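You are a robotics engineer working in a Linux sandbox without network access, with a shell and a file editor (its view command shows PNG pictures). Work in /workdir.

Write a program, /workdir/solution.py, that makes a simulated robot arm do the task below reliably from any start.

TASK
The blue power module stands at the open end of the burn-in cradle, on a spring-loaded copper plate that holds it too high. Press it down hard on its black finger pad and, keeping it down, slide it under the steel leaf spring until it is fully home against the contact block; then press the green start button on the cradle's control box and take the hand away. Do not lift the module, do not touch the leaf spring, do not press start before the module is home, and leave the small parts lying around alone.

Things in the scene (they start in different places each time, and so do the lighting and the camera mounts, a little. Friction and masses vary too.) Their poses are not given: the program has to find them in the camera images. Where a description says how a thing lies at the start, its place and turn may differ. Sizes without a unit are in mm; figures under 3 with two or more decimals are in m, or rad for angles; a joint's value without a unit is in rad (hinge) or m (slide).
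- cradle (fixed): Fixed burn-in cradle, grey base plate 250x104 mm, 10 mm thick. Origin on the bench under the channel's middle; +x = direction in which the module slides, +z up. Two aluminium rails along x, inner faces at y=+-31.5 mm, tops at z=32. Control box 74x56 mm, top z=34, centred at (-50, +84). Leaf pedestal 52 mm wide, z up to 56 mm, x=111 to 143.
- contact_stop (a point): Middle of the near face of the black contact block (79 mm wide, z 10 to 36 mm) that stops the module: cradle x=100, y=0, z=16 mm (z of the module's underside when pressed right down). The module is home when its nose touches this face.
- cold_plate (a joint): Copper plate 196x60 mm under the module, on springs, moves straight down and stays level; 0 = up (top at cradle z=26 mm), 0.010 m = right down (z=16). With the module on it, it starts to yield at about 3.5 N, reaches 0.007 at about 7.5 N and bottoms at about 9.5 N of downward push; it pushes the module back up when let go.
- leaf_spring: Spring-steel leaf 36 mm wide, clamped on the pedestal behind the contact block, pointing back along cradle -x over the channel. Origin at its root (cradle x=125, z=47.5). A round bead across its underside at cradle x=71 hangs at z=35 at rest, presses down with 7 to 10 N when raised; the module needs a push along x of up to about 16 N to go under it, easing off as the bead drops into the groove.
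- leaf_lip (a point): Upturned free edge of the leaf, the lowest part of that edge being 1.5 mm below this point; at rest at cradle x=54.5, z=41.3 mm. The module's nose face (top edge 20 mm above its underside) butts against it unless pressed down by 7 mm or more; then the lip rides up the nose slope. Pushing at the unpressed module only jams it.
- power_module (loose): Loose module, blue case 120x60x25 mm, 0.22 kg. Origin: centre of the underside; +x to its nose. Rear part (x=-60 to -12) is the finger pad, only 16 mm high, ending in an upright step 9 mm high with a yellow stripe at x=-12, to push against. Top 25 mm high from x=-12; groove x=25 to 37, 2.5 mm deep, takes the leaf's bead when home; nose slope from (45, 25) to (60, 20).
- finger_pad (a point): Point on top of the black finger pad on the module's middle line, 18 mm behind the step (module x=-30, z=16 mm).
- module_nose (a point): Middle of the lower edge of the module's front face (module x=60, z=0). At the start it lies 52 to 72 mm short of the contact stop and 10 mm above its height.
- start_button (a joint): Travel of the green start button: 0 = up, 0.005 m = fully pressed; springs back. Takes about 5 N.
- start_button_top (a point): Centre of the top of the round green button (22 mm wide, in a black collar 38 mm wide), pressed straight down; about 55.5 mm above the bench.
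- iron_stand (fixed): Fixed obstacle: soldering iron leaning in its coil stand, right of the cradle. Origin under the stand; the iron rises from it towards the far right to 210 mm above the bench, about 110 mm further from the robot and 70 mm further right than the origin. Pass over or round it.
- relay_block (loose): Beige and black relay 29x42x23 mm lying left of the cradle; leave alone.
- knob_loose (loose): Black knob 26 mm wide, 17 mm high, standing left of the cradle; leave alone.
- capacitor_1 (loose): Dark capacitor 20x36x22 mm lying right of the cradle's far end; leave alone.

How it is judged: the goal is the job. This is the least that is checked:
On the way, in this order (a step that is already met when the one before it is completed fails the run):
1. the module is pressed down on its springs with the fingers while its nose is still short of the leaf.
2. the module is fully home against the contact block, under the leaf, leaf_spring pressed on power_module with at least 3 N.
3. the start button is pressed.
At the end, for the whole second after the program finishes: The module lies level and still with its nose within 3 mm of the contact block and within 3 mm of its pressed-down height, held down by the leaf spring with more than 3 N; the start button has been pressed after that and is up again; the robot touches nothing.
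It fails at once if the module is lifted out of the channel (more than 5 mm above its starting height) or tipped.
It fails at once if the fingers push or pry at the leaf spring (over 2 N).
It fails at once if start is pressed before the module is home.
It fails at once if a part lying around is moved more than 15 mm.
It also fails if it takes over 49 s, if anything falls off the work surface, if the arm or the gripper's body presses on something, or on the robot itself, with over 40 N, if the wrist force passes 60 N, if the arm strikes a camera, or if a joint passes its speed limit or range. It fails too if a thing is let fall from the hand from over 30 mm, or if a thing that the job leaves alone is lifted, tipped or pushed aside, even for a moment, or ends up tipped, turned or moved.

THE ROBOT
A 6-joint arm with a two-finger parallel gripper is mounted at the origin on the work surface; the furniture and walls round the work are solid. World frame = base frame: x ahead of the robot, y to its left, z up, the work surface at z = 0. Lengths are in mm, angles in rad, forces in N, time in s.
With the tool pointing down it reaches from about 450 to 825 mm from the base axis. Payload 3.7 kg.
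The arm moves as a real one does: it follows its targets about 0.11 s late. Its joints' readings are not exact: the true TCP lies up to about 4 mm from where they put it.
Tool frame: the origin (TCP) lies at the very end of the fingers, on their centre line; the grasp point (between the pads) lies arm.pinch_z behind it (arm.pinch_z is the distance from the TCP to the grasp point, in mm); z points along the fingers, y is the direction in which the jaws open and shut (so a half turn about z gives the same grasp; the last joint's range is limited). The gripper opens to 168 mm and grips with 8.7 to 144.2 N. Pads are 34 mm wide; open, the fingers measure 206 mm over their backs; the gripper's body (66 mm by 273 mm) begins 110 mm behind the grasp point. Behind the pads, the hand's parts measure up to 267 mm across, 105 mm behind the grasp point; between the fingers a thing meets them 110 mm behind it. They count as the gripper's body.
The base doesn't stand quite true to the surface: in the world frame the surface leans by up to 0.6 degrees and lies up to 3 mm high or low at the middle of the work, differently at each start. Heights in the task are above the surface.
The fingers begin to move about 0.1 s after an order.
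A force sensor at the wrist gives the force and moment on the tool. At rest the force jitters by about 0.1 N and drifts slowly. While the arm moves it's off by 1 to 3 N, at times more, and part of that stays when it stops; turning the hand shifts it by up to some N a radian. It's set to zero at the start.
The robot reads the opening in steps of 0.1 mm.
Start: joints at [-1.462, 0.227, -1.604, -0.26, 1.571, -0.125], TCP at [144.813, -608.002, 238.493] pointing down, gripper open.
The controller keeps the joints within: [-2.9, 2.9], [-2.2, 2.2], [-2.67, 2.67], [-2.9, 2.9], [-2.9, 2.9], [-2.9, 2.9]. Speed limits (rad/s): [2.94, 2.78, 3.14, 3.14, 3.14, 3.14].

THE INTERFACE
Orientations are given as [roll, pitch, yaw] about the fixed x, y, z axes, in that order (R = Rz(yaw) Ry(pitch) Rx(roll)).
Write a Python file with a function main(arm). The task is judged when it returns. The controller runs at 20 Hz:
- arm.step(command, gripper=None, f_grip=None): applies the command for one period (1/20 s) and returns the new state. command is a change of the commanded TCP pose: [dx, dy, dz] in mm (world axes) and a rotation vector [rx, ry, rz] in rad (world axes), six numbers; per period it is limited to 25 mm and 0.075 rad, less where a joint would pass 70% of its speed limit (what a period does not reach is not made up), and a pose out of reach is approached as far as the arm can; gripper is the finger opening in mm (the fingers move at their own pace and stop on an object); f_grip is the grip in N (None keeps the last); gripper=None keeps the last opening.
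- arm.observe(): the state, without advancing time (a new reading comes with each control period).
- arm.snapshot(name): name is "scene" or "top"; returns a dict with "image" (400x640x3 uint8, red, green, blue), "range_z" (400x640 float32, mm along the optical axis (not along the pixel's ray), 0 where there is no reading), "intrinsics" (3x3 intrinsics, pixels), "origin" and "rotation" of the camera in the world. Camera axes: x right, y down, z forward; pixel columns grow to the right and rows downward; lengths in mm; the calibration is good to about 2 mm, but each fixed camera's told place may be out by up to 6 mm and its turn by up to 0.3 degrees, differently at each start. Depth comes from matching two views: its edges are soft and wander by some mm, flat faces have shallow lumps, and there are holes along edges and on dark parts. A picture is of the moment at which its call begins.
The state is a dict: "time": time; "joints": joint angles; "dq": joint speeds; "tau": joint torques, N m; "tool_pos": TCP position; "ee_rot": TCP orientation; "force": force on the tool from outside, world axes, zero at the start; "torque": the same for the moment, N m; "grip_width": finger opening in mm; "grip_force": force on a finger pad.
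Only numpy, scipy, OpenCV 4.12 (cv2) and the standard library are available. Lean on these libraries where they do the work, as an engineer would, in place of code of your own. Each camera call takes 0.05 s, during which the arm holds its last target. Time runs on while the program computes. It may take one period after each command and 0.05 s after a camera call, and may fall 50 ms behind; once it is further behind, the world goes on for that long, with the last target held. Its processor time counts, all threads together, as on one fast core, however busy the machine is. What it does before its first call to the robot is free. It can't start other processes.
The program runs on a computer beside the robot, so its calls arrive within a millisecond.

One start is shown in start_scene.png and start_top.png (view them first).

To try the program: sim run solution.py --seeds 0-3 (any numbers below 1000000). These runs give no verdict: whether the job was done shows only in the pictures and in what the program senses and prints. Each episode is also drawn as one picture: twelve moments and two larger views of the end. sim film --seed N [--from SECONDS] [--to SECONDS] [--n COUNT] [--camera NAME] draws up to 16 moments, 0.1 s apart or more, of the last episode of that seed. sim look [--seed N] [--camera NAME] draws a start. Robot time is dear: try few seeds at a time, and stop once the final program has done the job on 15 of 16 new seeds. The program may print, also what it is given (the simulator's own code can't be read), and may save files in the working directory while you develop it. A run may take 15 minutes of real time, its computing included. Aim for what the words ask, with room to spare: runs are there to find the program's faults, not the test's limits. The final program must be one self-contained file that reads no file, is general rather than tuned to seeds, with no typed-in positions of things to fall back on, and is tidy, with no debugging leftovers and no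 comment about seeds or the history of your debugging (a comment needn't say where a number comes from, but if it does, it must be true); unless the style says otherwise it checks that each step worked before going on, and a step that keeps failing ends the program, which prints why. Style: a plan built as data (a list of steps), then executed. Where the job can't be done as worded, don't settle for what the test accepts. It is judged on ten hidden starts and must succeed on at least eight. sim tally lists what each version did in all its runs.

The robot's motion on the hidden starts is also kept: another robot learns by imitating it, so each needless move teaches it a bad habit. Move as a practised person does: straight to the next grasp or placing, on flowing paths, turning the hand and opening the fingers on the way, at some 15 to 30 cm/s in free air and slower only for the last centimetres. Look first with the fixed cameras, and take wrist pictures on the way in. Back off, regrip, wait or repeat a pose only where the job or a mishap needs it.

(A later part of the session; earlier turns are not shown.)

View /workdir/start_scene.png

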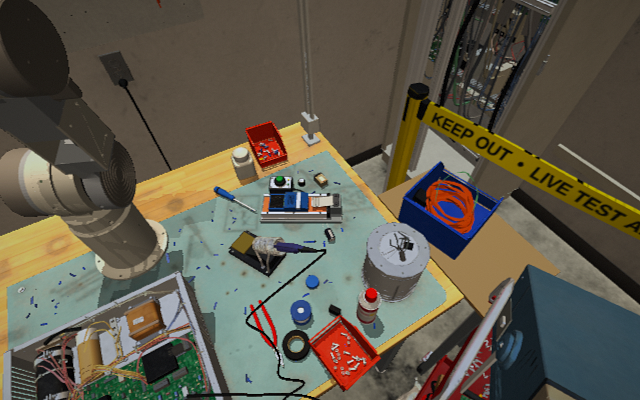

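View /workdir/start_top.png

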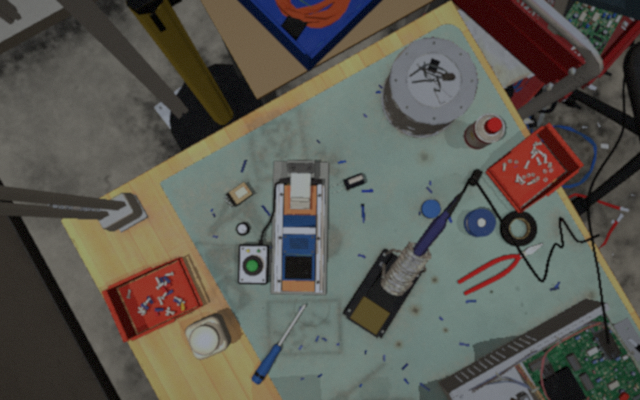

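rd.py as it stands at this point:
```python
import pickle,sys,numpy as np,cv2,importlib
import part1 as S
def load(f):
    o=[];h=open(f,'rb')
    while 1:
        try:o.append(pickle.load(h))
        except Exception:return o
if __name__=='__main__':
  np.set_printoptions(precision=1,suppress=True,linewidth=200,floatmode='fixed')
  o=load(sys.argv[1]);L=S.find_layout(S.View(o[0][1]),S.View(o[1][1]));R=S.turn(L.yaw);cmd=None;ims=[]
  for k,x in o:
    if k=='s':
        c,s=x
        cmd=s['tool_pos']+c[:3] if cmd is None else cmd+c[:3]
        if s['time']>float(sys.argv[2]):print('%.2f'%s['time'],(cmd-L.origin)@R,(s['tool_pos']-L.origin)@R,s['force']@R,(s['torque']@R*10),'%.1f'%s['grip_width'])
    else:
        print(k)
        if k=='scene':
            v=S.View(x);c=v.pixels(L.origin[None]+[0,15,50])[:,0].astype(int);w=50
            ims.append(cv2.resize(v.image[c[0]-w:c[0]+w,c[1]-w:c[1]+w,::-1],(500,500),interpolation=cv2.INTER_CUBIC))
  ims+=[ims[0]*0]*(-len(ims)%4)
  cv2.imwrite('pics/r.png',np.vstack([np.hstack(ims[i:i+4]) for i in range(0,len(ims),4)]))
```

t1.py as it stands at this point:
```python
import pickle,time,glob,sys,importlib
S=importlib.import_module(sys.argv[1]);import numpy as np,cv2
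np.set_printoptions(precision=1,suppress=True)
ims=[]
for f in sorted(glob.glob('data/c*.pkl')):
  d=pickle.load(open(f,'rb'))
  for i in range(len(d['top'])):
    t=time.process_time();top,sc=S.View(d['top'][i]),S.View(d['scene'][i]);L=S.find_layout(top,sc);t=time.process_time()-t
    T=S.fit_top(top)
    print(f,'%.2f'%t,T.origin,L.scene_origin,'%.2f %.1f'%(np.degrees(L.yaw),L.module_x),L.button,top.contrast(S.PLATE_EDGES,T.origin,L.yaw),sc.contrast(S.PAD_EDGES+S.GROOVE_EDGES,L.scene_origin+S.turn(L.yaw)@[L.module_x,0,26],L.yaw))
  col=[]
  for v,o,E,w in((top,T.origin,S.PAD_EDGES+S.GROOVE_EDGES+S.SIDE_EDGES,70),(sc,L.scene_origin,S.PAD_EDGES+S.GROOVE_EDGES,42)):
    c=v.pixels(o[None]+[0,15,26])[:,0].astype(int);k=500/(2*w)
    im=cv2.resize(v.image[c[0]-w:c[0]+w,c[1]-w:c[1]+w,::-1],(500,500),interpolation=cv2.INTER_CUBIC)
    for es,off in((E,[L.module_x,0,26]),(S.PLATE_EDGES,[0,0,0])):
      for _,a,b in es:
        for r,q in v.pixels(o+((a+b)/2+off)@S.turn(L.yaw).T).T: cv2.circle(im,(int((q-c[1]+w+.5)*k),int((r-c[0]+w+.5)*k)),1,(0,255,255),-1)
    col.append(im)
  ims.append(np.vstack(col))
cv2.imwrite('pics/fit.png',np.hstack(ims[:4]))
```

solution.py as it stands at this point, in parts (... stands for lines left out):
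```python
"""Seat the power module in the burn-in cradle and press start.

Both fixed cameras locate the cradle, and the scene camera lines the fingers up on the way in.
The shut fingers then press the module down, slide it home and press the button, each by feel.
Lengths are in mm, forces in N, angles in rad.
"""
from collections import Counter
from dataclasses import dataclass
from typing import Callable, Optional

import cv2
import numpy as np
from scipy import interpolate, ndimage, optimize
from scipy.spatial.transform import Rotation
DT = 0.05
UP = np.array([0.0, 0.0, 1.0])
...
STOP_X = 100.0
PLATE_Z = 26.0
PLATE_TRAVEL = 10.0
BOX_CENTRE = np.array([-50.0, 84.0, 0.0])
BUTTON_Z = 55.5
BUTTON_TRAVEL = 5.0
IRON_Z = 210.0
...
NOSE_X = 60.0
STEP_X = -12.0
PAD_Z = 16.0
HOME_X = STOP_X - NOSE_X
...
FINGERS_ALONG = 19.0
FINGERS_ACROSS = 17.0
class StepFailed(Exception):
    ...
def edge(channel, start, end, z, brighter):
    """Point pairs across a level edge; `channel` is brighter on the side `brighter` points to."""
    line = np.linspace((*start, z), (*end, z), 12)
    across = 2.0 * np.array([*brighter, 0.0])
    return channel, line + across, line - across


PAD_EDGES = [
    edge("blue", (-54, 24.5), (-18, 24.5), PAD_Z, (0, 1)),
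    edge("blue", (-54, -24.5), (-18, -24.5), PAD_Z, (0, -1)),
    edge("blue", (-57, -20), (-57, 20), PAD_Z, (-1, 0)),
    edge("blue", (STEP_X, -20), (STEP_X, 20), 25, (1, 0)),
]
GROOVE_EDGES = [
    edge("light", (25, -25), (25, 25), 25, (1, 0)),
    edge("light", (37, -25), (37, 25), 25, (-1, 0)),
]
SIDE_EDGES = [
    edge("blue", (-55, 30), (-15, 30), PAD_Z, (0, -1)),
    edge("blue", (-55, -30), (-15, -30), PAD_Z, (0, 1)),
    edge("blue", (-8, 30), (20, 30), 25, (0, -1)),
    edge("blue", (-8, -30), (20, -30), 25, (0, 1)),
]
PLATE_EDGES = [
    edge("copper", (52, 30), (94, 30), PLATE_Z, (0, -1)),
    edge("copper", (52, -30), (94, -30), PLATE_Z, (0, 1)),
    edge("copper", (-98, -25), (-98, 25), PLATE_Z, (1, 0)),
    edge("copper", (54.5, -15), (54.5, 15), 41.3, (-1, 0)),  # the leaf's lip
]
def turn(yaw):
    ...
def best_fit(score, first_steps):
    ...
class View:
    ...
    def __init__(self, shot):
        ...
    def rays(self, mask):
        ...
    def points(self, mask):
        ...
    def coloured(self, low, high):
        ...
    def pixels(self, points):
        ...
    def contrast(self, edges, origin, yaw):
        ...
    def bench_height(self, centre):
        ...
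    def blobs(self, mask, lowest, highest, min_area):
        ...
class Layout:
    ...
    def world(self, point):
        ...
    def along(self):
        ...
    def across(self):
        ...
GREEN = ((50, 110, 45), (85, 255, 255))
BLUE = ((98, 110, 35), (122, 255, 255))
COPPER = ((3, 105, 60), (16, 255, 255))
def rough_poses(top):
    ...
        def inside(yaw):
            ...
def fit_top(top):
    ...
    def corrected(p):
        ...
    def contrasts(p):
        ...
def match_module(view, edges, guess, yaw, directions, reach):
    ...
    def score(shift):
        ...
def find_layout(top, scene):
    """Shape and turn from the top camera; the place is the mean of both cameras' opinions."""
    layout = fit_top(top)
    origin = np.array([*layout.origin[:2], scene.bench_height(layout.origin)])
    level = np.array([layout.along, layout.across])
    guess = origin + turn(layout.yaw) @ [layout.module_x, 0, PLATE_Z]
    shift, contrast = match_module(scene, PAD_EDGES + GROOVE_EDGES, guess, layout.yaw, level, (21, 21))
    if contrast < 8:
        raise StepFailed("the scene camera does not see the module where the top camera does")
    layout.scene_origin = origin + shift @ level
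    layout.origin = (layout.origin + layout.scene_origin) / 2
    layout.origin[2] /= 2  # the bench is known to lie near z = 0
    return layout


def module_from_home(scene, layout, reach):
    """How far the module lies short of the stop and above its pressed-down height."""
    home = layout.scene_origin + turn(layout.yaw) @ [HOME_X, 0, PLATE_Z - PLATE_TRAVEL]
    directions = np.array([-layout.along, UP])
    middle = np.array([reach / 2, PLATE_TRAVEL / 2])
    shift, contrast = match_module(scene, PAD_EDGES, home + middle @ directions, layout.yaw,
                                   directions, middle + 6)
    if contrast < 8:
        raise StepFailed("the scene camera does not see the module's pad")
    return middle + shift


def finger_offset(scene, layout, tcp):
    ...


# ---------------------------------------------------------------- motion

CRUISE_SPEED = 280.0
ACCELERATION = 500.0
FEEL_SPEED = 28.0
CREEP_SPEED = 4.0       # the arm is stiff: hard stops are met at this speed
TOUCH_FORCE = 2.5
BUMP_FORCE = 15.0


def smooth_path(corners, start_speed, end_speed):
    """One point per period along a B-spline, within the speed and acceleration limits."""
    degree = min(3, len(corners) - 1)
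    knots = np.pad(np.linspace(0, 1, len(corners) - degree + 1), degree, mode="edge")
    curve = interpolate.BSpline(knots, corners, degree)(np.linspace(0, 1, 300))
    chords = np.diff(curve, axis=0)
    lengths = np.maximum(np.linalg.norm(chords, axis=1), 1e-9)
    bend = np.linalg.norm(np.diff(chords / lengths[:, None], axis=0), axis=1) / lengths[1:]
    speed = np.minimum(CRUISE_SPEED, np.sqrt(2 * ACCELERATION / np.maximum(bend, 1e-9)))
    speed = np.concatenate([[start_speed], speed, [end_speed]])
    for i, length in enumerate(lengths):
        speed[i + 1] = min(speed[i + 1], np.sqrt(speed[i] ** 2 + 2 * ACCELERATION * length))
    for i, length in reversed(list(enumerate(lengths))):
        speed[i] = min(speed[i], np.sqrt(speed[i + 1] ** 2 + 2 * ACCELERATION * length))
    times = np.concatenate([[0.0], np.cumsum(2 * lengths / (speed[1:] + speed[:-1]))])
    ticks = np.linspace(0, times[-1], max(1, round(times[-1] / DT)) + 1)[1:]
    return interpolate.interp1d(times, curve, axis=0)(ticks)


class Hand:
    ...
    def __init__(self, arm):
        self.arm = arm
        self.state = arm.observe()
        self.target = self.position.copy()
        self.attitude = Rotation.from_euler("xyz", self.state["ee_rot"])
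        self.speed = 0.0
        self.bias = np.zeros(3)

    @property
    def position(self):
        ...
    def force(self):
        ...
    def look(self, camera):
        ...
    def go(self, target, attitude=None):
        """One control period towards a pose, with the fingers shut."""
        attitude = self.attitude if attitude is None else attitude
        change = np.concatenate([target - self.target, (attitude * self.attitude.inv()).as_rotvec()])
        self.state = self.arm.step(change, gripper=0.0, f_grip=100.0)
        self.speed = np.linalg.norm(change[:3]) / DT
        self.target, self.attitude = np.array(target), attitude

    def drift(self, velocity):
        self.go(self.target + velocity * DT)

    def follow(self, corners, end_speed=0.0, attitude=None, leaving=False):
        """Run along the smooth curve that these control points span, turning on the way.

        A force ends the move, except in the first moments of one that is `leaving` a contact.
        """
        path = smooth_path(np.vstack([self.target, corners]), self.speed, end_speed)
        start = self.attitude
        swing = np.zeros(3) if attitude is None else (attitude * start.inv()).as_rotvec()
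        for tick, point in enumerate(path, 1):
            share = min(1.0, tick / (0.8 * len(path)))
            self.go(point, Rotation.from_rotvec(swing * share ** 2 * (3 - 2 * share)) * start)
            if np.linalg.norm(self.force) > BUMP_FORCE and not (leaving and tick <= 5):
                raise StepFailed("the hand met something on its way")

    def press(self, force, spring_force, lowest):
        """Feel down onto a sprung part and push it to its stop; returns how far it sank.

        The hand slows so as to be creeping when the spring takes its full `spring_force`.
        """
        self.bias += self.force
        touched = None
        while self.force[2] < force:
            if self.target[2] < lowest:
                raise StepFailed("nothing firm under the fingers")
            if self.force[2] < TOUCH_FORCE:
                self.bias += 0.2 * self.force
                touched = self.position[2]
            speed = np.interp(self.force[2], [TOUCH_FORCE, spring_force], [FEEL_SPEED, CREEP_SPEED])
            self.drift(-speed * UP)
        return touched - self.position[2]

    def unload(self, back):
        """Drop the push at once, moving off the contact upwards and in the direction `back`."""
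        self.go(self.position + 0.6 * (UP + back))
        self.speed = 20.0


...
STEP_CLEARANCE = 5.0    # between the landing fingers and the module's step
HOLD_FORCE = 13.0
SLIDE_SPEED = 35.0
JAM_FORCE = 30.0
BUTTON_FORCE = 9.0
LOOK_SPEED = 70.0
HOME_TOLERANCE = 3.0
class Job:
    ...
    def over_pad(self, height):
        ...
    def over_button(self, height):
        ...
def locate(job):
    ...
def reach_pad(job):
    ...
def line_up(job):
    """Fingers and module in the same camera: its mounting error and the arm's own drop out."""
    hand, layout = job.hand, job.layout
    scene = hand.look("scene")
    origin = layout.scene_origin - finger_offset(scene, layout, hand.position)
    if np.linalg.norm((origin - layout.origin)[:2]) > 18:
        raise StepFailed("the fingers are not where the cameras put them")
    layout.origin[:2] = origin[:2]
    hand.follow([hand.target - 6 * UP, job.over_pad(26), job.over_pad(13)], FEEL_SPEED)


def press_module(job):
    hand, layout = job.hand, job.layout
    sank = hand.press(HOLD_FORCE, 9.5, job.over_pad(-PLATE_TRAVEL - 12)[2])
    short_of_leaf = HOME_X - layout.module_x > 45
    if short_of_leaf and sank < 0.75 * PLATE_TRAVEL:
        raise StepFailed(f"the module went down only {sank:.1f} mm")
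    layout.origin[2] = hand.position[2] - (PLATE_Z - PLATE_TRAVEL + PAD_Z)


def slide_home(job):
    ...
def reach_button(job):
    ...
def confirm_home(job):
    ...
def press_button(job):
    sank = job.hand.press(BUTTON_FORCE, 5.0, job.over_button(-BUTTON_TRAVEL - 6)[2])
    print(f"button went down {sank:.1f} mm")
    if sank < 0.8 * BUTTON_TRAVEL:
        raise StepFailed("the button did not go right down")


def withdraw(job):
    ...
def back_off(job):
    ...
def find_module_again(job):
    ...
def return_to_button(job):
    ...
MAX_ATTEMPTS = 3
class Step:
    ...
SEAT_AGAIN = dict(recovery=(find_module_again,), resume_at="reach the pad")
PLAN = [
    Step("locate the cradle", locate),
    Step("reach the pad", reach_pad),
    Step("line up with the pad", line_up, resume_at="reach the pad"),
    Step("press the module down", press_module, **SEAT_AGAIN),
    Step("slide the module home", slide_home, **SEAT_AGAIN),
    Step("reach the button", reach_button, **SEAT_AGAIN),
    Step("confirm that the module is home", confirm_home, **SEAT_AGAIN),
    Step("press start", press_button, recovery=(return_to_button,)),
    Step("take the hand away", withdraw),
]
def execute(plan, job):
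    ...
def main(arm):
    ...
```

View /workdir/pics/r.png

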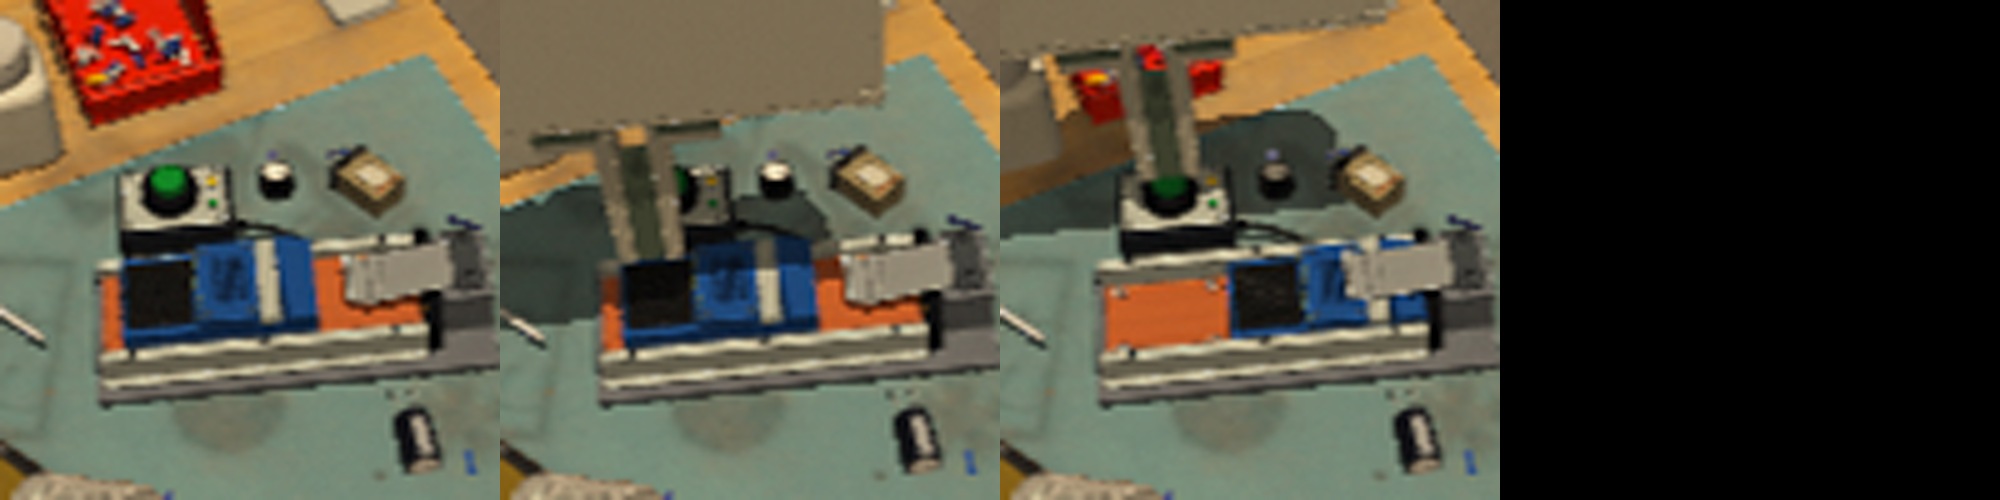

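```bash
cd /workdir; python3 - <<'E'
s=open('part1.py').read()
s=s.replace('''    edge("blue", (-57, -20), (-57, 20), PAD_Z, (-1, 0)),
''','')
s=s.replace('''SIDE_EDGES = [''','''GROOVE_END_EDGES = [  # the end that stays in the scene camera's sight beside the leaf
    edge("light", (25, -28), (25, -20), 25, (1, 0)),
    edge("light", (37, -28), (37, -20), 25, (-1, 0)),
]
SIDE_EDGES = [''')
s=s.replace('''match_module(scene, PAD_EDGES, home + middle @ directions, layout.yaw,
                                   directions, middle + 6)''','''match_module(scene, PAD_EDGES + GROOVE_END_EDGES, home + middle @ directions,
                                   layout.yaw, directions, middle + 6)''').replace("does not see the module's pad","does not see the module")
open('part1.py','w').write(s)

s=open('part2.py').read()
s=s.replace("TOUCH_FORCE = 2.5","TOUCH_FORCE = 1.3").replace("CREEP_SPEED = 4.0 ","TAPER = 4.0             # speed shed per mm on the last stretch of a move, 1/s\nCREEP_SPEED = 4.0 ")
s=s.replace("def smooth_path(corners, start_speed, end_speed):","def smooth_path(corners, start_speed, top_speed, end_speed):")
s=s.replace('''    speed = np.minimum(CRUISE_SPEED, np.sqrt(2 * ACCELERATION / np.maximum(bend, 1e-9)))
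''','''    to_go = lengths.sum() - np.cumsum(lengths)[:-1]
    speed = np.minimum(top_speed, np.sqrt(2 * ACCELERATION / np.maximum(bend, 1e-9)))
    speed = np.minimum(speed, max(end_speed, FEEL_SPEED) + TAPER * to_go)
''')
s=s.replace("def follow(self, corners, end_speed=0.0, attitude=None, leaving=False):","def follow(self, corners, end_speed=0.0, attitude=None, top_speed=CRUISE_SPEED, leaving=False):")
s=s.replace("self.speed, end_speed)","self.speed, top_speed, end_speed)")
s=s.replace("        self.bias = np.zeros(3)\n","        self.bias = np.zeros(3)\n        self.readings = deque([self.state[\"force\"]], maxlen=8)\n")
s=s.replace("        self.speed = np.linalg.norm","        self.readings.append(self.state[\"force\"])\n        self.speed = np.linalg.norm")
a=s.index("    def press(");b=s.index("    def unload(")
s=s[:a]+'''    def press(self, force, top, doubt, travel):
        """Feel down onto a sprung part and push it to its stop; returns how far it sank.

        Its top is expected within `doubt` of the height `top`. The stop lies `travel` below
        the last height without contact, and the hand slows to a creep just before it.
        """
        self.bias = np.median(self.readings, axis=0)
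        free = self.position[2]
        while self.force[2] < force:
            if self.target[2] < top - travel - 2 * doubt:
                raise StepFailed("nothing firm under the fingers")
            if self.position[2] > top + doubt:
                self.bias = np.median(self.readings, axis=0)
            if self.force[2] < TOUCH_FORCE:
                free = self.position[2]
            to_go = self.target[2] - (free - travel)
            self.drift(-np.clip(6.0 * to_go, CREEP_SPEED, FEEL_SPEED) * UP)
        return free - self.position[2]

'''+s[b:]
s=s.replace("job.over_pad(13)], FEEL_SPEED)","job.over_pad(13)], FEEL_SPEED,\n                top_speed=LOOK_SPEED)")
s=s.replace("hand.press(HOLD_FORCE, 9.5, job.over_pad(-PLATE_TRAVEL - 12)[2])","hand.press(HOLD_FORCE, job.over_pad(0)[2], 6.0, PLATE_TRAVEL)")
s=s.replace("job.hand.press(BUTTON_FORCE, 5.0, job.over_button(-BUTTON_TRAVEL - 6)[2])\n","job.hand.press(BUTTON_FORCE, job.over_button(0)[2], 2.5, BUTTON_TRAVEL)\n    job.hand.unload(np.zeros(3))\n")
s=s.replace("sank < 0.8 * BUTTON_TRAVEL","sank < 0.75 * BUTTON_TRAVEL")
open('part2.py','w').write(s)
E
sed -i 's/import Counter/import Counter, deque/' part1.py
cat > g.py <<'E'
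import rd,sys,numpy as np,part1 as S
np.set_printoptions(precision=1,suppress=True,linewidth=200)
for f in sys.argv[1:]:
  o=rd.load(f);L=S.find_layout(S.View(o[0][1]),S.View(o[1][1]))
  sc=[S.View(x) for k,x in o if k=='scene']
  print(f,'gap %.1f'%(40-L.module_x),S.module_from_home(sc[0],L,78.),[S.module_from_home(v,L,r) for v in sc[2:] for r in(6.,78.)])
E
python3 g.py data/r*; python3 t1.py part1 | cut -c1-110 | awk 'NR%3==0'
mkdir -p old; mv data/r* old; cat part1.py part2.py > solution.py; cat solution.py wrap.py > dev.py; sim run dev.py --seeds 0; python3 rd.py data/r*.pkl 4.0 | awk 'NR<50||NR>95'
```

View /workdir/pics/r.png

```text
data/r7c0db6.pkl gap 63.8 [63.8 10. ] [array([-2.2, -1.5]), array([-2.2, -1.5])]
data/c0.pkl 0.20 [526.9  82.5   4.8] [521.   84.2   6.2] -17.11 -14.1 [-51.2  82.6  55.5] [53.5 52.8 52.8 46.3
data/c1.pkl 0.22 [534.2 109.1   4.3] [527.  113.6  -2.5] -14.88 -18.8 [-51.6  83.   55.5] [48.4 45.6 48.  39.6
data/c2.pkl 0.23 [475.8 158.1  -3.3] [482.3 149.1   1.2] 9.98 -23.6 [-50.1  84.   55.5] [55.1 54.7 47.4 42.2] 
data/c3.pkl 0.31 [504.4 111.4   0.3] [504.7 117.4  -8.9] -0.49 -29.2 [-51.7  83.6  55.5] [59.3 58.8 47.6 50.2]
seed 0: ran (15.24 s, 0.09 s of it while the program computed)
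  peaks (forces smoothed over 0.04 s; joint_speed as a share of its limit): {'wrist_N': 34.97, 'joint_speed': 0.32}
  printed:
    /workdir/data/r4e2d7d.pkl
    module seen -1.3 mm short of the stop and -0.8 mm above its lowest
    button went down 5.9 mm
    Done: the module is home and start has been pressed.
seed 0 drawn, picture: /workdir/pics/film_8_0.png
1 run
top
scene
4.04 [-50.0  -0.1  98.4] [-50.9   0.4 114.4] [ 0.5 -0.0 -0.8] [ 0.1  0.0 -0.0] 0.4
4.09 [-50.0  -0.0  92.6] [-51.1   0.5 105.9] [ 0.8 -0.2 -1.1] [ 0.1  0.0 -0.0] 0.4
4.14 [-50.1  -0.0  87.9] [-51.3   0.5  98.6] [ 0.8 -0.9 -1.6] [ 0.1 -0.2 -0.1] 0.4
4.19 [-50.1  -0.0  84.0] [-51.3   0.5  92.7] [ 1.1 -0.6 -1.0] [ 0.0 -0.1 -0.0] 0.4
scene
4.29 [-50.3  -0.1  80.6] [-51.7   0.3  84.2] [ 0.0 -0.1 -2.2] [-0.2  0.3  0.0] 0.4
4.34 [-50.8  -0.2  77.1] [-51.4   0.4  82.5] [ 0.1 -0.4 -1.1] [-0.2  0.4 -0.0] 0.4
4.39 [-51.3  -0.4  73.7] [-50.3   0.8  81.5] [0.7 0.2 0.9] [ 0.1 -0.5  0.0] 0.4
4.44 [-51.9  -0.5  70.3] [-49.9   1.0  79.4] [1.2 0.0 1.3] [ 0.1 -0.6 -0.1] 0.4
4.49 [-52.3  -0.6  66.8] [-50.3   0.8  76.2] [0.8 0.4 0.5] [-0.0 -0.2  0.1] 0.4
4.54 [-52.7  -0.7  63.5] [-51.2   0.5  72.2] [ 0.7  0.5 -0.1] [-0.1  0.0  0.1] 0.4
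4.59 [-52.9  -0.8  60.7] [-52.1   0.1  68.0] [ 0.8  0.1 -0.6] [-0.2  0.1 -0.0] 0.4
4.64 [-53.1  -0.8  58.4] [-52.9  -0.3  64.1] [ 1.0 -0.0 -0.6] [-0.2  0.2 -0.0] 0.4
4.69 [-53.1  -0.8  56.6] [-53.4  -0.6  60.6] [ 0.4 -0.6 -0.5] [-0.2  0.0  0.0] 0.4
4.74 [-53.1  -0.8  55.0] [-53.7  -0.9  57.9] [ 0.6 -0.4 -0.6] [-0.1  0.1  0.0] 0.4
4.79 [-53.1  -0.8  53.6] [-53.7  -1.0  56.0] [ 0.4 -0.3 -0.7] [-0.1  0.0 -0.0] 0.4
4.84 [-53.1  -0.8  52.2] [-53.5  -1.0  54.6] [ 0.6 -0.1 -0.2] [-0.1 -0.1  0.1] 0.4
4.89 [-53.1  -0.8  50.8] [-53.2  -0.9  53.5] [ 0.8 -0.0 -0.1] [ 0.0 -0.1 -0.0] 0.4
4.94 [-53.1  -0.8  49.4] [-52.9  -0.8  52.6] [0.8 0.1 0.4] [-0.0 -0.1  0.1] 0.4
4.99 [-53.1  -0.8  48.0] [-52.7  -0.8  51.4] [ 1.1 -0.1  0.3] [-0.1 -0.2  0.0] 0.4
5.04 [-53.1  -0.8  46.6] [-52.7  -0.8  50.1] [ 0.7 -0.4  0.1] [-0.1 -0.1  0.0] 0.4
5.09 [-53.1  -0.8  45.2] [-52.7  -0.8  48.6] [ 0.5 -0.0 -0.2] [-0.1 -0.1  0.0] 0.4
5.14 [-53.1  -0.8  43.8] [-52.8  -0.9  47.1] [ 0.2 -0.5 -0.7] [-0.1 -0.1  0.0] 0.4
5.19 [-53.1  -0.8  42.4] [-52.9  -0.9  45.5] [ 0.6 -0.7  0.0] [-0.2 -0.1 -0.0] 0.4
5.24 [-53.1  -0.8  41.0] [-53.0  -0.9  44.0] [ 0.8 -0.3  0.1] [-0.0 -0.1  0.0] 0.4
5.29 [-53.1  -0.8  39.6] [-53.0  -1.0  42.6] [ 0.8 -0.2 -0.0] [-0.0 -0.1 -0.0] 0.4
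5.34 [-53.1  -0.8  38.2] [-53.0  -1.0  41.1] [ 0.6 -0.0  0.1] [-0.0  0.0 -0.0] 0.4
5.39 [-53.1  -0.8  36.8] [-52.9  -0.9  39.8] [-1.6  0.0  4.7] [0.2 6.0 0.2] 0.4
5.44 [-53.1  -0.8  35.4] [-52.8  -0.9  38.6] [-1.6 -0.3  5.9] [0.2 6.5 0.3] 0.4
5.49 [-53.1  -0.8  34.1] [-52.7  -0.8  37.3] [-1.6 -0.4  6.7] [0.3 7.5 0.2] 0.4
5.54 [-53.1  -0.8  33.2] [-52.7  -0.8  35.9] [-1.8 -0.2  7.2] [0.7 8.2 0.2] 0.4
5.59 [-53.1  -0.8  32.6] [-52.7  -0.8  34.7] [-2.0  0.2  7.7] [1.6 7.1 0.1] 0.4
5.64 [-53.1  -0.8  32.2] [-52.7  -0.8  33.7] [-1.7  0.4  8.0] [2.2 7.0 0.1] 0.4
5.69 [-53.1  -0.8  31.9] [-52.7  -0.8  32.9] [-1.8  0.3  8.6] [2.2 8.1 0.1] 0.4
5.74 [-53.1  -0.8  31.7] [-52.7  -0.8  32.5] [-2.0  0.3  9.0] [2.1 9.4 0.2] 0.4
5.79 [-53.1  -0.8  31.5] [-52.7  -0.8  32.2] [-2.6  0.0  9.2] [ 1.9 10.9  0.3] 0.4
5.84 [-53.1  -0.8  31.3] [-52.6  -0.8  32.1] [-2.2 -0.2  9.0] [ 0.7 10.1  0.2] 0.4
5.89 [-53.1  -0.8  31.1] [-52.5  -0.8  32.0] [-2.6 -0.5  9.3] [ 0.0 10.1  0.2] 0.4
5.94 [-53.1  -0.8  30.9] [-52.5  -0.7  31.9] [-2.6 -0.5  9.2] [-0.4 10.7  0.4] 0.4
5.99 [-53.1  -0.8  30.7] [-52.4  -0.7  31.7] [-2.5 -0.1  9.3] [-0.2 10.2  0.2] 0.4
6.04 [-53.1  -0.8  30.5] [-52.4  -0.7  31.6] [-2.4 -0.4  9.5] [-0.1 10.3  0.2] 0.4
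6.09 [-53.1  -0.8  30.3] [-52.4  -0.7  31.4] [-2.5 -0.4  9.5] [-0.1 10.5  0.3] 0.4
6.14 [-53.1  -0.8  30.1] [-52.4  -0.7  31.2] [-2.7 -0.3  9.7] [-0.0 10.6  0.3] 0.4
6.19 [-53.1  -0.8  29.9] [-52.4  -0.7  31.0] [-2.7 -0.4  9.6] [-0.0 10.6  0.2] 0.4
6.24 [-53.1  -0.8  29.7] [-52.3  -0.7  30.9] [-4.2 -0.6 14.4] [-0.5 15.0  0.2] 0.4
6.29 [-52.4  -0.8  29.7] [-52.1  -0.6  30.8] [-4.2 -1.1 16.1] [-1.0 15.7  0.2] 0.4
6.34 [-51.2  -0.9  29.7] [-52.0  -0.6  30.7] [-6.4 -1.0 23.1] [-0.8 22.3 -0.1] 0.4
8.69 [ 4.7 -0.8 30.8] [ 3.6 -0.3 30.8] [-3.7  0.5  8.6] [ 2.6 13.2  0.2] 0.4
8.74 [ 4.9 -0.8 30.7] [ 3.9 -0.4 30.8] [-2.3  0.6  8.4] [2.8 9.8 0.3] 0.4
8.79 [ 5.1 -0.8 30.6] [ 4.3 -0.4 30.8] [-0.8  0.9  7.9] [3.1 5.9 0.3] 0.4
8.84 [ 5.3 -0.8 30.5] [ 4.6 -0.5 30.8] [0.3 0.8 7.6] [3.1 2.3 0.3] 0.4
8.89 [ 5.5 -0.8 30.4] [ 5.0 -0.6 30.8] [1.0 0.7 8.1] [ 3.3 -0.4  0.3] 0.4
8.94 [ 5.7 -0.7 30.3] [ 5.4 -0.7 30.9] [1.6 0.2 6.9] [ 2.7 -1.1 -0.1] 0.4
8.99 [ 5.9 -0.7 30.2] [ 5.6 -0.7 30.8] [-5.2 -0.4 16.4] [ 0.8 18.2  0.4] 0.4
9.04 [ 6.1 -0.7 30.3] [ 5.7 -0.7 30.7] [-10.3  -1.9  22.6] [-2.9 33.2  0.7] 0.4
9.09 [ 6.3 -0.8 30.4] [ 5.9 -0.6 30.7] [-12.1  -2.4  22.9] [-4.5 37.7  0.6] 0.4
9.14 [ 6.5 -0.8 30.6] [ 6.0 -0.6 30.7] [-11.4  -2.1  19.6] [-4.4 36.5  0.5] 0.4
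9.19 [ 6.7 -0.8 30.7] [ 6.1 -0.6 30.7] [-11.3  -1.8  19.2] [-2.4 35.8  0.3] 0.4
9.24 [ 6.9 -0.9 30.8] [ 6.1 -0.6 30.8] [-11.0  -1.2  17.0] [-1.2 34.6  0.3] 0.4
9.29 [ 7.1 -0.9 30.9] [ 6.1 -0.6 30.8] [-11.4  -1.1  16.3] [-0.9 35.8  0.3] 0.4
9.34 [ 7.3 -0.9 31.0] [ 6.2 -0.6 30.8] [-9.8 -0.1 13.4] [ 0.9 30.9  0.2] 0.4
9.39 [ 7.5 -0.9 31.0] [ 6.3 -0.6 30.8] [-9.9  0.0 12.9] [ 1.4 30.1  0.3] 0.4
9.44 [ 7.7 -0.9 31.0] [ 6.4 -0.6 30.8] [-9.6  0.1 12.7] [ 1.9 29.1  0.1] 0.4
9.49 [ 7.9 -0.9 31.0] [ 6.6 -0.6 30.8] [-9.5 -0.1 12.4] [ 1.7 29.1  0.1] 0.4
9.54 [ 8.1 -0.9 31.0] [ 6.8 -0.6 30.8] [-9.4 -0.1 12.5] [ 1.4 29.5  0.2] 0.4
9.59 [ 8.3 -0.9 31.0] [ 7.0 -0.6 30.8] [-9.4 -0.2 13.0] [ 1.1 29.6  0.0] 0.4
9.64 [ 8.5 -0.9 31.0] [ 7.2 -0.6 30.8] [-9.2 -0.4 13.1] [ 1.2 29.7  0.1] 0.4
9.69 [ 8.7 -0.9 31.0] [ 7.5 -0.6 30.8] [-9.5 -0.1 13.1] [ 1.1 29.7 -0.0] 0.4
9.74 [ 8.9 -0.9 31.0] [ 7.7 -0.6 30.8] [-9.8 -0.3 13.1] [ 1.2 29.7  0.1] 0.4
9.79 [ 9.1 -0.9 31.0] [ 7.9 -0.6 30.8] [-9.6 -0.2 12.9] [ 1.3 29.5  0.1] 0.4
9.84 [ 9.3 -0.9 31.0] [ 8.0 -0.6 30.8] [-9.3 -0.3 13.0] [ 1.4 29.3  0.1] 0.4
9.89 [ 9.5 -0.9 31.0] [ 8.2 -0.6 30.8] [-9.7 -0.4 12.9] [ 1.3 29.7  0.0] 0.4
9.94 [ 9.7 -0.9 31.0] [ 8.4 -0.6 30.8] [-10.1  -0.1  13.5] [ 1.2 31.4 -0.0] 0.4
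9.99 [ 9.9 -0.9 31.0] [ 8.6 -0.6 30.8] [-11.5  -0.6  14.8] [ 0.2 34.7  0.2] 0.4
10.04 [10.1 -0.9 31.0] [ 8.7 -0.5 30.7] [-18.3  -2.7  22.8] [-4.9 53.5  0.6] 0.4
10.09 [10.3 -0.9 31.2] [ 8.7 -0.5 30.7] [-22.4  -4.1  27.2] [-8.4 64.9  0.6] 0.4
10.14 [ 8.1 -0.5 31.3] [ 8.7 -0.5 30.7] [-22.4  -3.9  27.4] [-8.3 64.7  0.6] 0.4
10.19 [ 7.6 -0.5 32.8] [ 8.6 -0.6 30.7] [-10.9  -0.1  18.0] [ 0.8 33.5  0.3] 0.4
10.24 [ 6.8 -0.5 35.5] [ 8.3 -0.8 31.0] [0.9 0.3 0.3] [ 0.5 -1.0 -0.0] 0.4
10.29 [ 6.0 -0.2 39.4] [ 7.3 -1.4 31.7] [ 1.1 -0.5 -0.8] [-0.3 -0.6  0.0] 0.4
10.34 [ 4.9  0.4 44.4] [ 5.8 -1.7 33.5] [ 0.6 -0.6 -2.2] [-0.5 -0.1 -0.1] 0.4
10.39 [ 3.5  1.7 50.5] [ 4.7 -1.6 37.0] [ 0.7 -0.3 -2.4] [-0.5 -0.1 -0.0] 0.4
10.44 [ 1.4  4.0 57.5] [ 3.6 -0.9 42.3] [ 0.7  0.0 -0.9] [-0.7 -0.8 -0.0] 0.4
10.49 [-1.7  7.8 64.8] [ 2.0  0.4 48.6] [ 1.5 -1.6 -1.1] [-1.2 -0.6  0.1] 0.4
10.54 [-5.9 13.4 71.9] [ 0.0  2.6 55.7] [ 2.3 -1.6 -0.3] [-1.7 -0.9 -0.0] 0.4
10.59 [-11.4  21.0  77.9] [-2.5  6.3 63.5] [ 1.8 -1.8  0.2] [-2.1 -1.2 -0.0] 0.4
10.64 [-18.1  30.3  82.5] [-5.9 11.9 71.2] [ 2.7 -3.3  0.6] [-2.4 -1.4  0.0] 0.4
10.69 [-24.9  39.8  85.3] [-10.5  19.5  78.2] [ 2.8 -1.9  2.4] [-1.9 -1.2  0.0] 0.4
10.74 [-31.1  48.6  86.5] [-16.2  28.6  83.8] [ 1.9 -1.5  2.2] [-0.8 -0.6 -0.0] 0.4
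10.79 [-36.6  56.5  86.6] [-22.4  38.4  87.5] [-0.6 -1.6  1.9] [0.1 0.4 0.0] 0.4
10.84 [-41.4  63.3  85.6] [-28.4  47.9  89.6] [0.0 0.1 0.6] [ 0.9  0.9 -0.0] 0.4
10.89 [-45.4  69.0  83.8] [-34.1  56.4  89.9] [1.4 1.0 2.2] [1.7 0.1 0.0] 0.4
10.94 [-48.5  73.5  81.3] [-39.5  63.4  88.8] [0.3 0.7 0.4] [ 1.3  1.3 -0.0] 0.4
10.99 [-50.8  76.7  78.4] [-43.8  69.2  86.7] [-0.3  1.1  0.7] [1.4 1.1 0.1] 0.4
11.04 [-52.3  79.0  75.4] [-47.3  73.7  83.7] [0.3 0.9 1.1] [1.4 0.9 0.0] 0.4
11.09 [-53.3  80.3  72.5] [-50.0  76.7  79.9] [0.3 0.5 0.2] [ 1.2  0.8 -0.0] 0.4
11.14 [-53.8  81.1  69.9] [-52.1  78.5  75.8] [-0.6  0.5  0.1] [0.9 0.7 0.0] 0.4
11.19 [-54.1  81.5  67.7] [-53.4  79.5  72.0] [-0.4  0.7 -0.8] [0.7 0.6 0.0] 0.4
11.24 [-54.2  81.7  65.9] [-54.1  80.0  68.9] [ 0.2  0.4 -0.8] [ 0.2  0.3 -0.1] 0.4
11.29 [-54.3  81.7  64.4] [-54.3  80.2  66.5] [ 0.2 -0.3 -0.7] [0.0 0.1 0.0] 0.4
scene
11.39 [-54.3  81.7  63.5] [-54.3  80.3  63.6] [ 0.5 -0.2 -0.6] [-0.1 -0.0  0.0] 0.4
11.44 [-54.3  81.7  62.1] [-54.1  80.4  63.3] [ 0.5 -0.4 -0.7] [-0.3  0.1 -0.0] 0.4
11.49 [-54.3  81.7  61.0] [-53.6  80.8  63.3] [ 0.5 -0.0  0.1] [-0.1 -0.1 -0.0] 0.4
11.54 [-54.3  81.7  60.2] [-53.3  81.2  63.0] [ 0.9 -0.1  0.4] [ 0.0 -0.3 -0.0] 0.4
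11.59 [-54.3  81.7  59.5] [-53.3  81.3  62.0] [0.6 0.2 0.6] [ 0.0 -0.2  0.1] 0.4
11.64 [-54.3  81.7  58.8] [-53.7  81.3  60.8] [ 0.5 -0.4  0.6] [-0.1  0.0 -0.0] 0.4
11.69 [-54.3  81.7  57.9] [-53.9  81.3  59.8] [ 0.5 -0.4  0.2] [-0.2 -0.0  0.0] 0.4
11.74 [-54.3  81.7  57.0] [-54.0  81.4  58.9] [ 0.9 -0.4 -0.0] [-0.0  0.0  0.1] 0.4
11.79 [-54.3  81.7  56.1] [-54.0  81.5  58.1] [ 0.8 -0.1 -0.1] [-0.1 -0.1  0.0] 0.4
11.84 [-54.3  81.7  55.2] [-54.0  81.5  57.3] [ 0.7 -0.4  0.2] [-0.1 -0.1 -0.0] 0.4
11.89 [-54.3  81.7  54.3] [-54.1  81.6  56.3] [ 1.2 -0.3 -0.2] [ 0.0 -0.1  0.0] 0.4
11.94 [-54.3  81.7  53.4] [-54.1  81.6  55.4] [1.0 0.2 0.0] [-0.1 -0.1  0.0] 0.4
11.99 [-54.3  81.7  52.5] [-54.1  81.6  54.5] [ 0.6 -0.2  1.6] [-0.5  0.6  0.1] 0.4
12.04 [-54.3  81.7  51.9] [-54.1  81.6  53.6] [-0.4 -0.9  2.1] [-2.0  3.0  0.1] 0.4
12.09 [-54.3  81.7  51.4] [-54.1  81.6  52.8] [ 0.3 -0.4  2.6] [-1.5  1.9 -0.1] 0.4
12.14 [-54.3  81.7  51.1] [-54.1  81.6  52.1] [ 0.2 -0.5  2.9] [-1.3  1.6  0.1] 0.4
12.19 [-54.3  81.7  50.9] [-54.1  81.6  51.6] [-0.0 -0.6  3.3] [-1.4  2.0  0.0] 0.4
12.24 [-54.3  81.7  50.7] [-54.1  81.6  51.2] [-0.3 -0.6  3.5] [-1.8  2.7  0.1] 0.4
12.29 [-54.3  81.7  50.5] [-54.1  81.6  51.1] [-0.8 -0.9  3.8] [-2.4  3.5 -0.0] 0.4
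12.34 [-54.3  81.7  50.3] [-54.1  81.6  50.9] [-0.9 -1.0  4.0] [-3.0  4.2  0.0] 0.4
12.39 [-54.3  81.7  50.1] [-54.1  81.6  50.8] [-1.1 -1.1  4.1] [-3.3  4.7  0.1] 0.4
12.44 [-54.3  81.7  49.9] [-54.1  81.6  50.6] [-1.4 -1.0  4.3] [-3.5  4.8  0.0] 0.4
12.49 [-54.3  81.7  49.7] [-54.1  81.6  50.4] [-1.2 -1.0  4.5] [-3.4  4.9  0.2] 0.4
12.54 [-54.3  81.7  49.5] [-54.1  81.6  50.2] [-1.1 -1.1  4.5] [-3.4  4.9  0.0] 0.4
12.59 [-54.3  81.7  49.3] [-54.1  81.6  50.0] [-1.2 -1.0  4.6] [-3.2  4.8  0.2] 0.4
12.64 [-54.3  81.7  49.1] [-54.1  81.6  49.8] [-1.1 -1.1  5.0] [-3.1  4.8  0.2] 0.4
12.69 [-54.3  81.7  48.9] [-54.1  81.6  49.6] [-2.6 -2.0  8.2] [-5.3  8.8  0.1] 0.4
12.74 [-54.3  81.7  48.7] [-54.0  81.7  49.5] [-5.8 -3.8 13.2] [-10.4  18.5   0.2] 0.4
12.79 [-54.0  81.7  50.1] [-54.0  81.7  49.4] [-8.1 -4.9 17.1] [-14.3  24.8   0.2] 0.4
12.84 [-54.0  81.7  51.8] [-54.0  81.7  49.4] [-6.2 -4.1 16.2] [-11.6  19.5   0.1] 0.4
12.89 [-54.0  81.7  54.8] [-54.3  81.5  49.7] [4.0 1.3 4.2] [ 4.0 -9.5  0.0] 0.4
12.94 [-54.0  81.7  59.1] [-54.7  81.3  50.7] [4.0 1.4 2.9] [ 4.5 -9.4  0.1] 0.4
12.99 [-54.0  81.7  64.7] [-55.3  81.0  52.9] [2.9 0.5 1.2] [ 2.9 -6.1  0.1] 0.4
13.04 [-54.0  81.7  71.6] [-56.1  80.6  56.4] [ 0.9 -0.3 -1.5] [-0.1 -0.0 -0.0] 0.4
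13.09 [-54.0  81.7  79.9] [-56.5  80.4  61.6] [ 0.6  0.2 -2.0] [-0.1 -0.0  0.0] 0.4
13.14 [-54.0  81.7  89.5] [-56.5  80.4  68.5] [ 1.1 -0.7 -1.3] [-0.0 -0.2  0.0] 0.4
13.19 [-54.0  81.7  99.3] [-56.4  80.5  76.9] [ 0.6  0.2 -1.1] [-0.0 -0.3  0.1] 0.4
13.24 [-54.0  81.7 107.8] [-56.0  80.7  86.5] [ 0.3  0.0 -1.4] [-0.2  0.1  0.0] 0.4
13.29 [-54.0  81.7 115.0] [-55.3  81.0  96.9] [ 0.8  0.0 -0.5] [-0.0 -0.2 -0.0] 0.4
13.34 [-54.0  81.7 121.0] [-54.5  81.5 106.8] [1.2 0.0 1.4] [-0.0 -0.2  0.1] 0.4
13.39 [-54.0  81.7 125.8] [-53.8  81.8 115.3] [1.3 0.1 1.7] [-0.0 -0.2  0.0] 0.4
13.44 [-54.0  81.7 129.8] [-53.6  82.0 121.9] [0.2 0.5 1.9] [ 0.0 -0.0 -0.0] 0.4
13.49 [-54.0  81.7 133.0] [-53.7  81.9 126.8] [0.0 0.0 1.0] [-0.0 -0.0  0.0] 0.4
13.54 [-54.0  81.7 135.6] [-53.9  81.8 130.5] [0.4 0.4 0.6] [-0.0  0.0 -0.0] 0.4
13.59 [-54.0  81.7 137.7] [-54.1  81.7 133.2] [ 0.8 -0.1  0.1] [-0.2  0.1 -0.0] 0.4
13.64 [-54.0  81.7 139.4] [-54.3  81.6 135.3] [ 0.5 -0.4 -0.1] [-0.2  0.0  0.0] 0.4
13.69 [-54.0  81.7 140.1] [-54.4  81.5 137.1] [0.7 0.3 0.3] [-0.1 -0.0  0.0] 0.4
13.74 [-54.0  81.7 140.1] [-54.4  81.5 138.5] [ 0.7 -0.0  0.5] [-0.0 -0.1  0.1] 0.4
13.79 [-54.0  81.7 140.1] [-54.2  81.6 139.4] [ 0.6 -0.3  0.6] [ 0.0 -0.3  0.0] 0.4
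13.84 [-54.0  81.7 140.1] [-54.2  81.6 139.7] [ 0.7 -0.0  0.3] [ 0.0 -0.2  0.1] 0.4
scene
top
```

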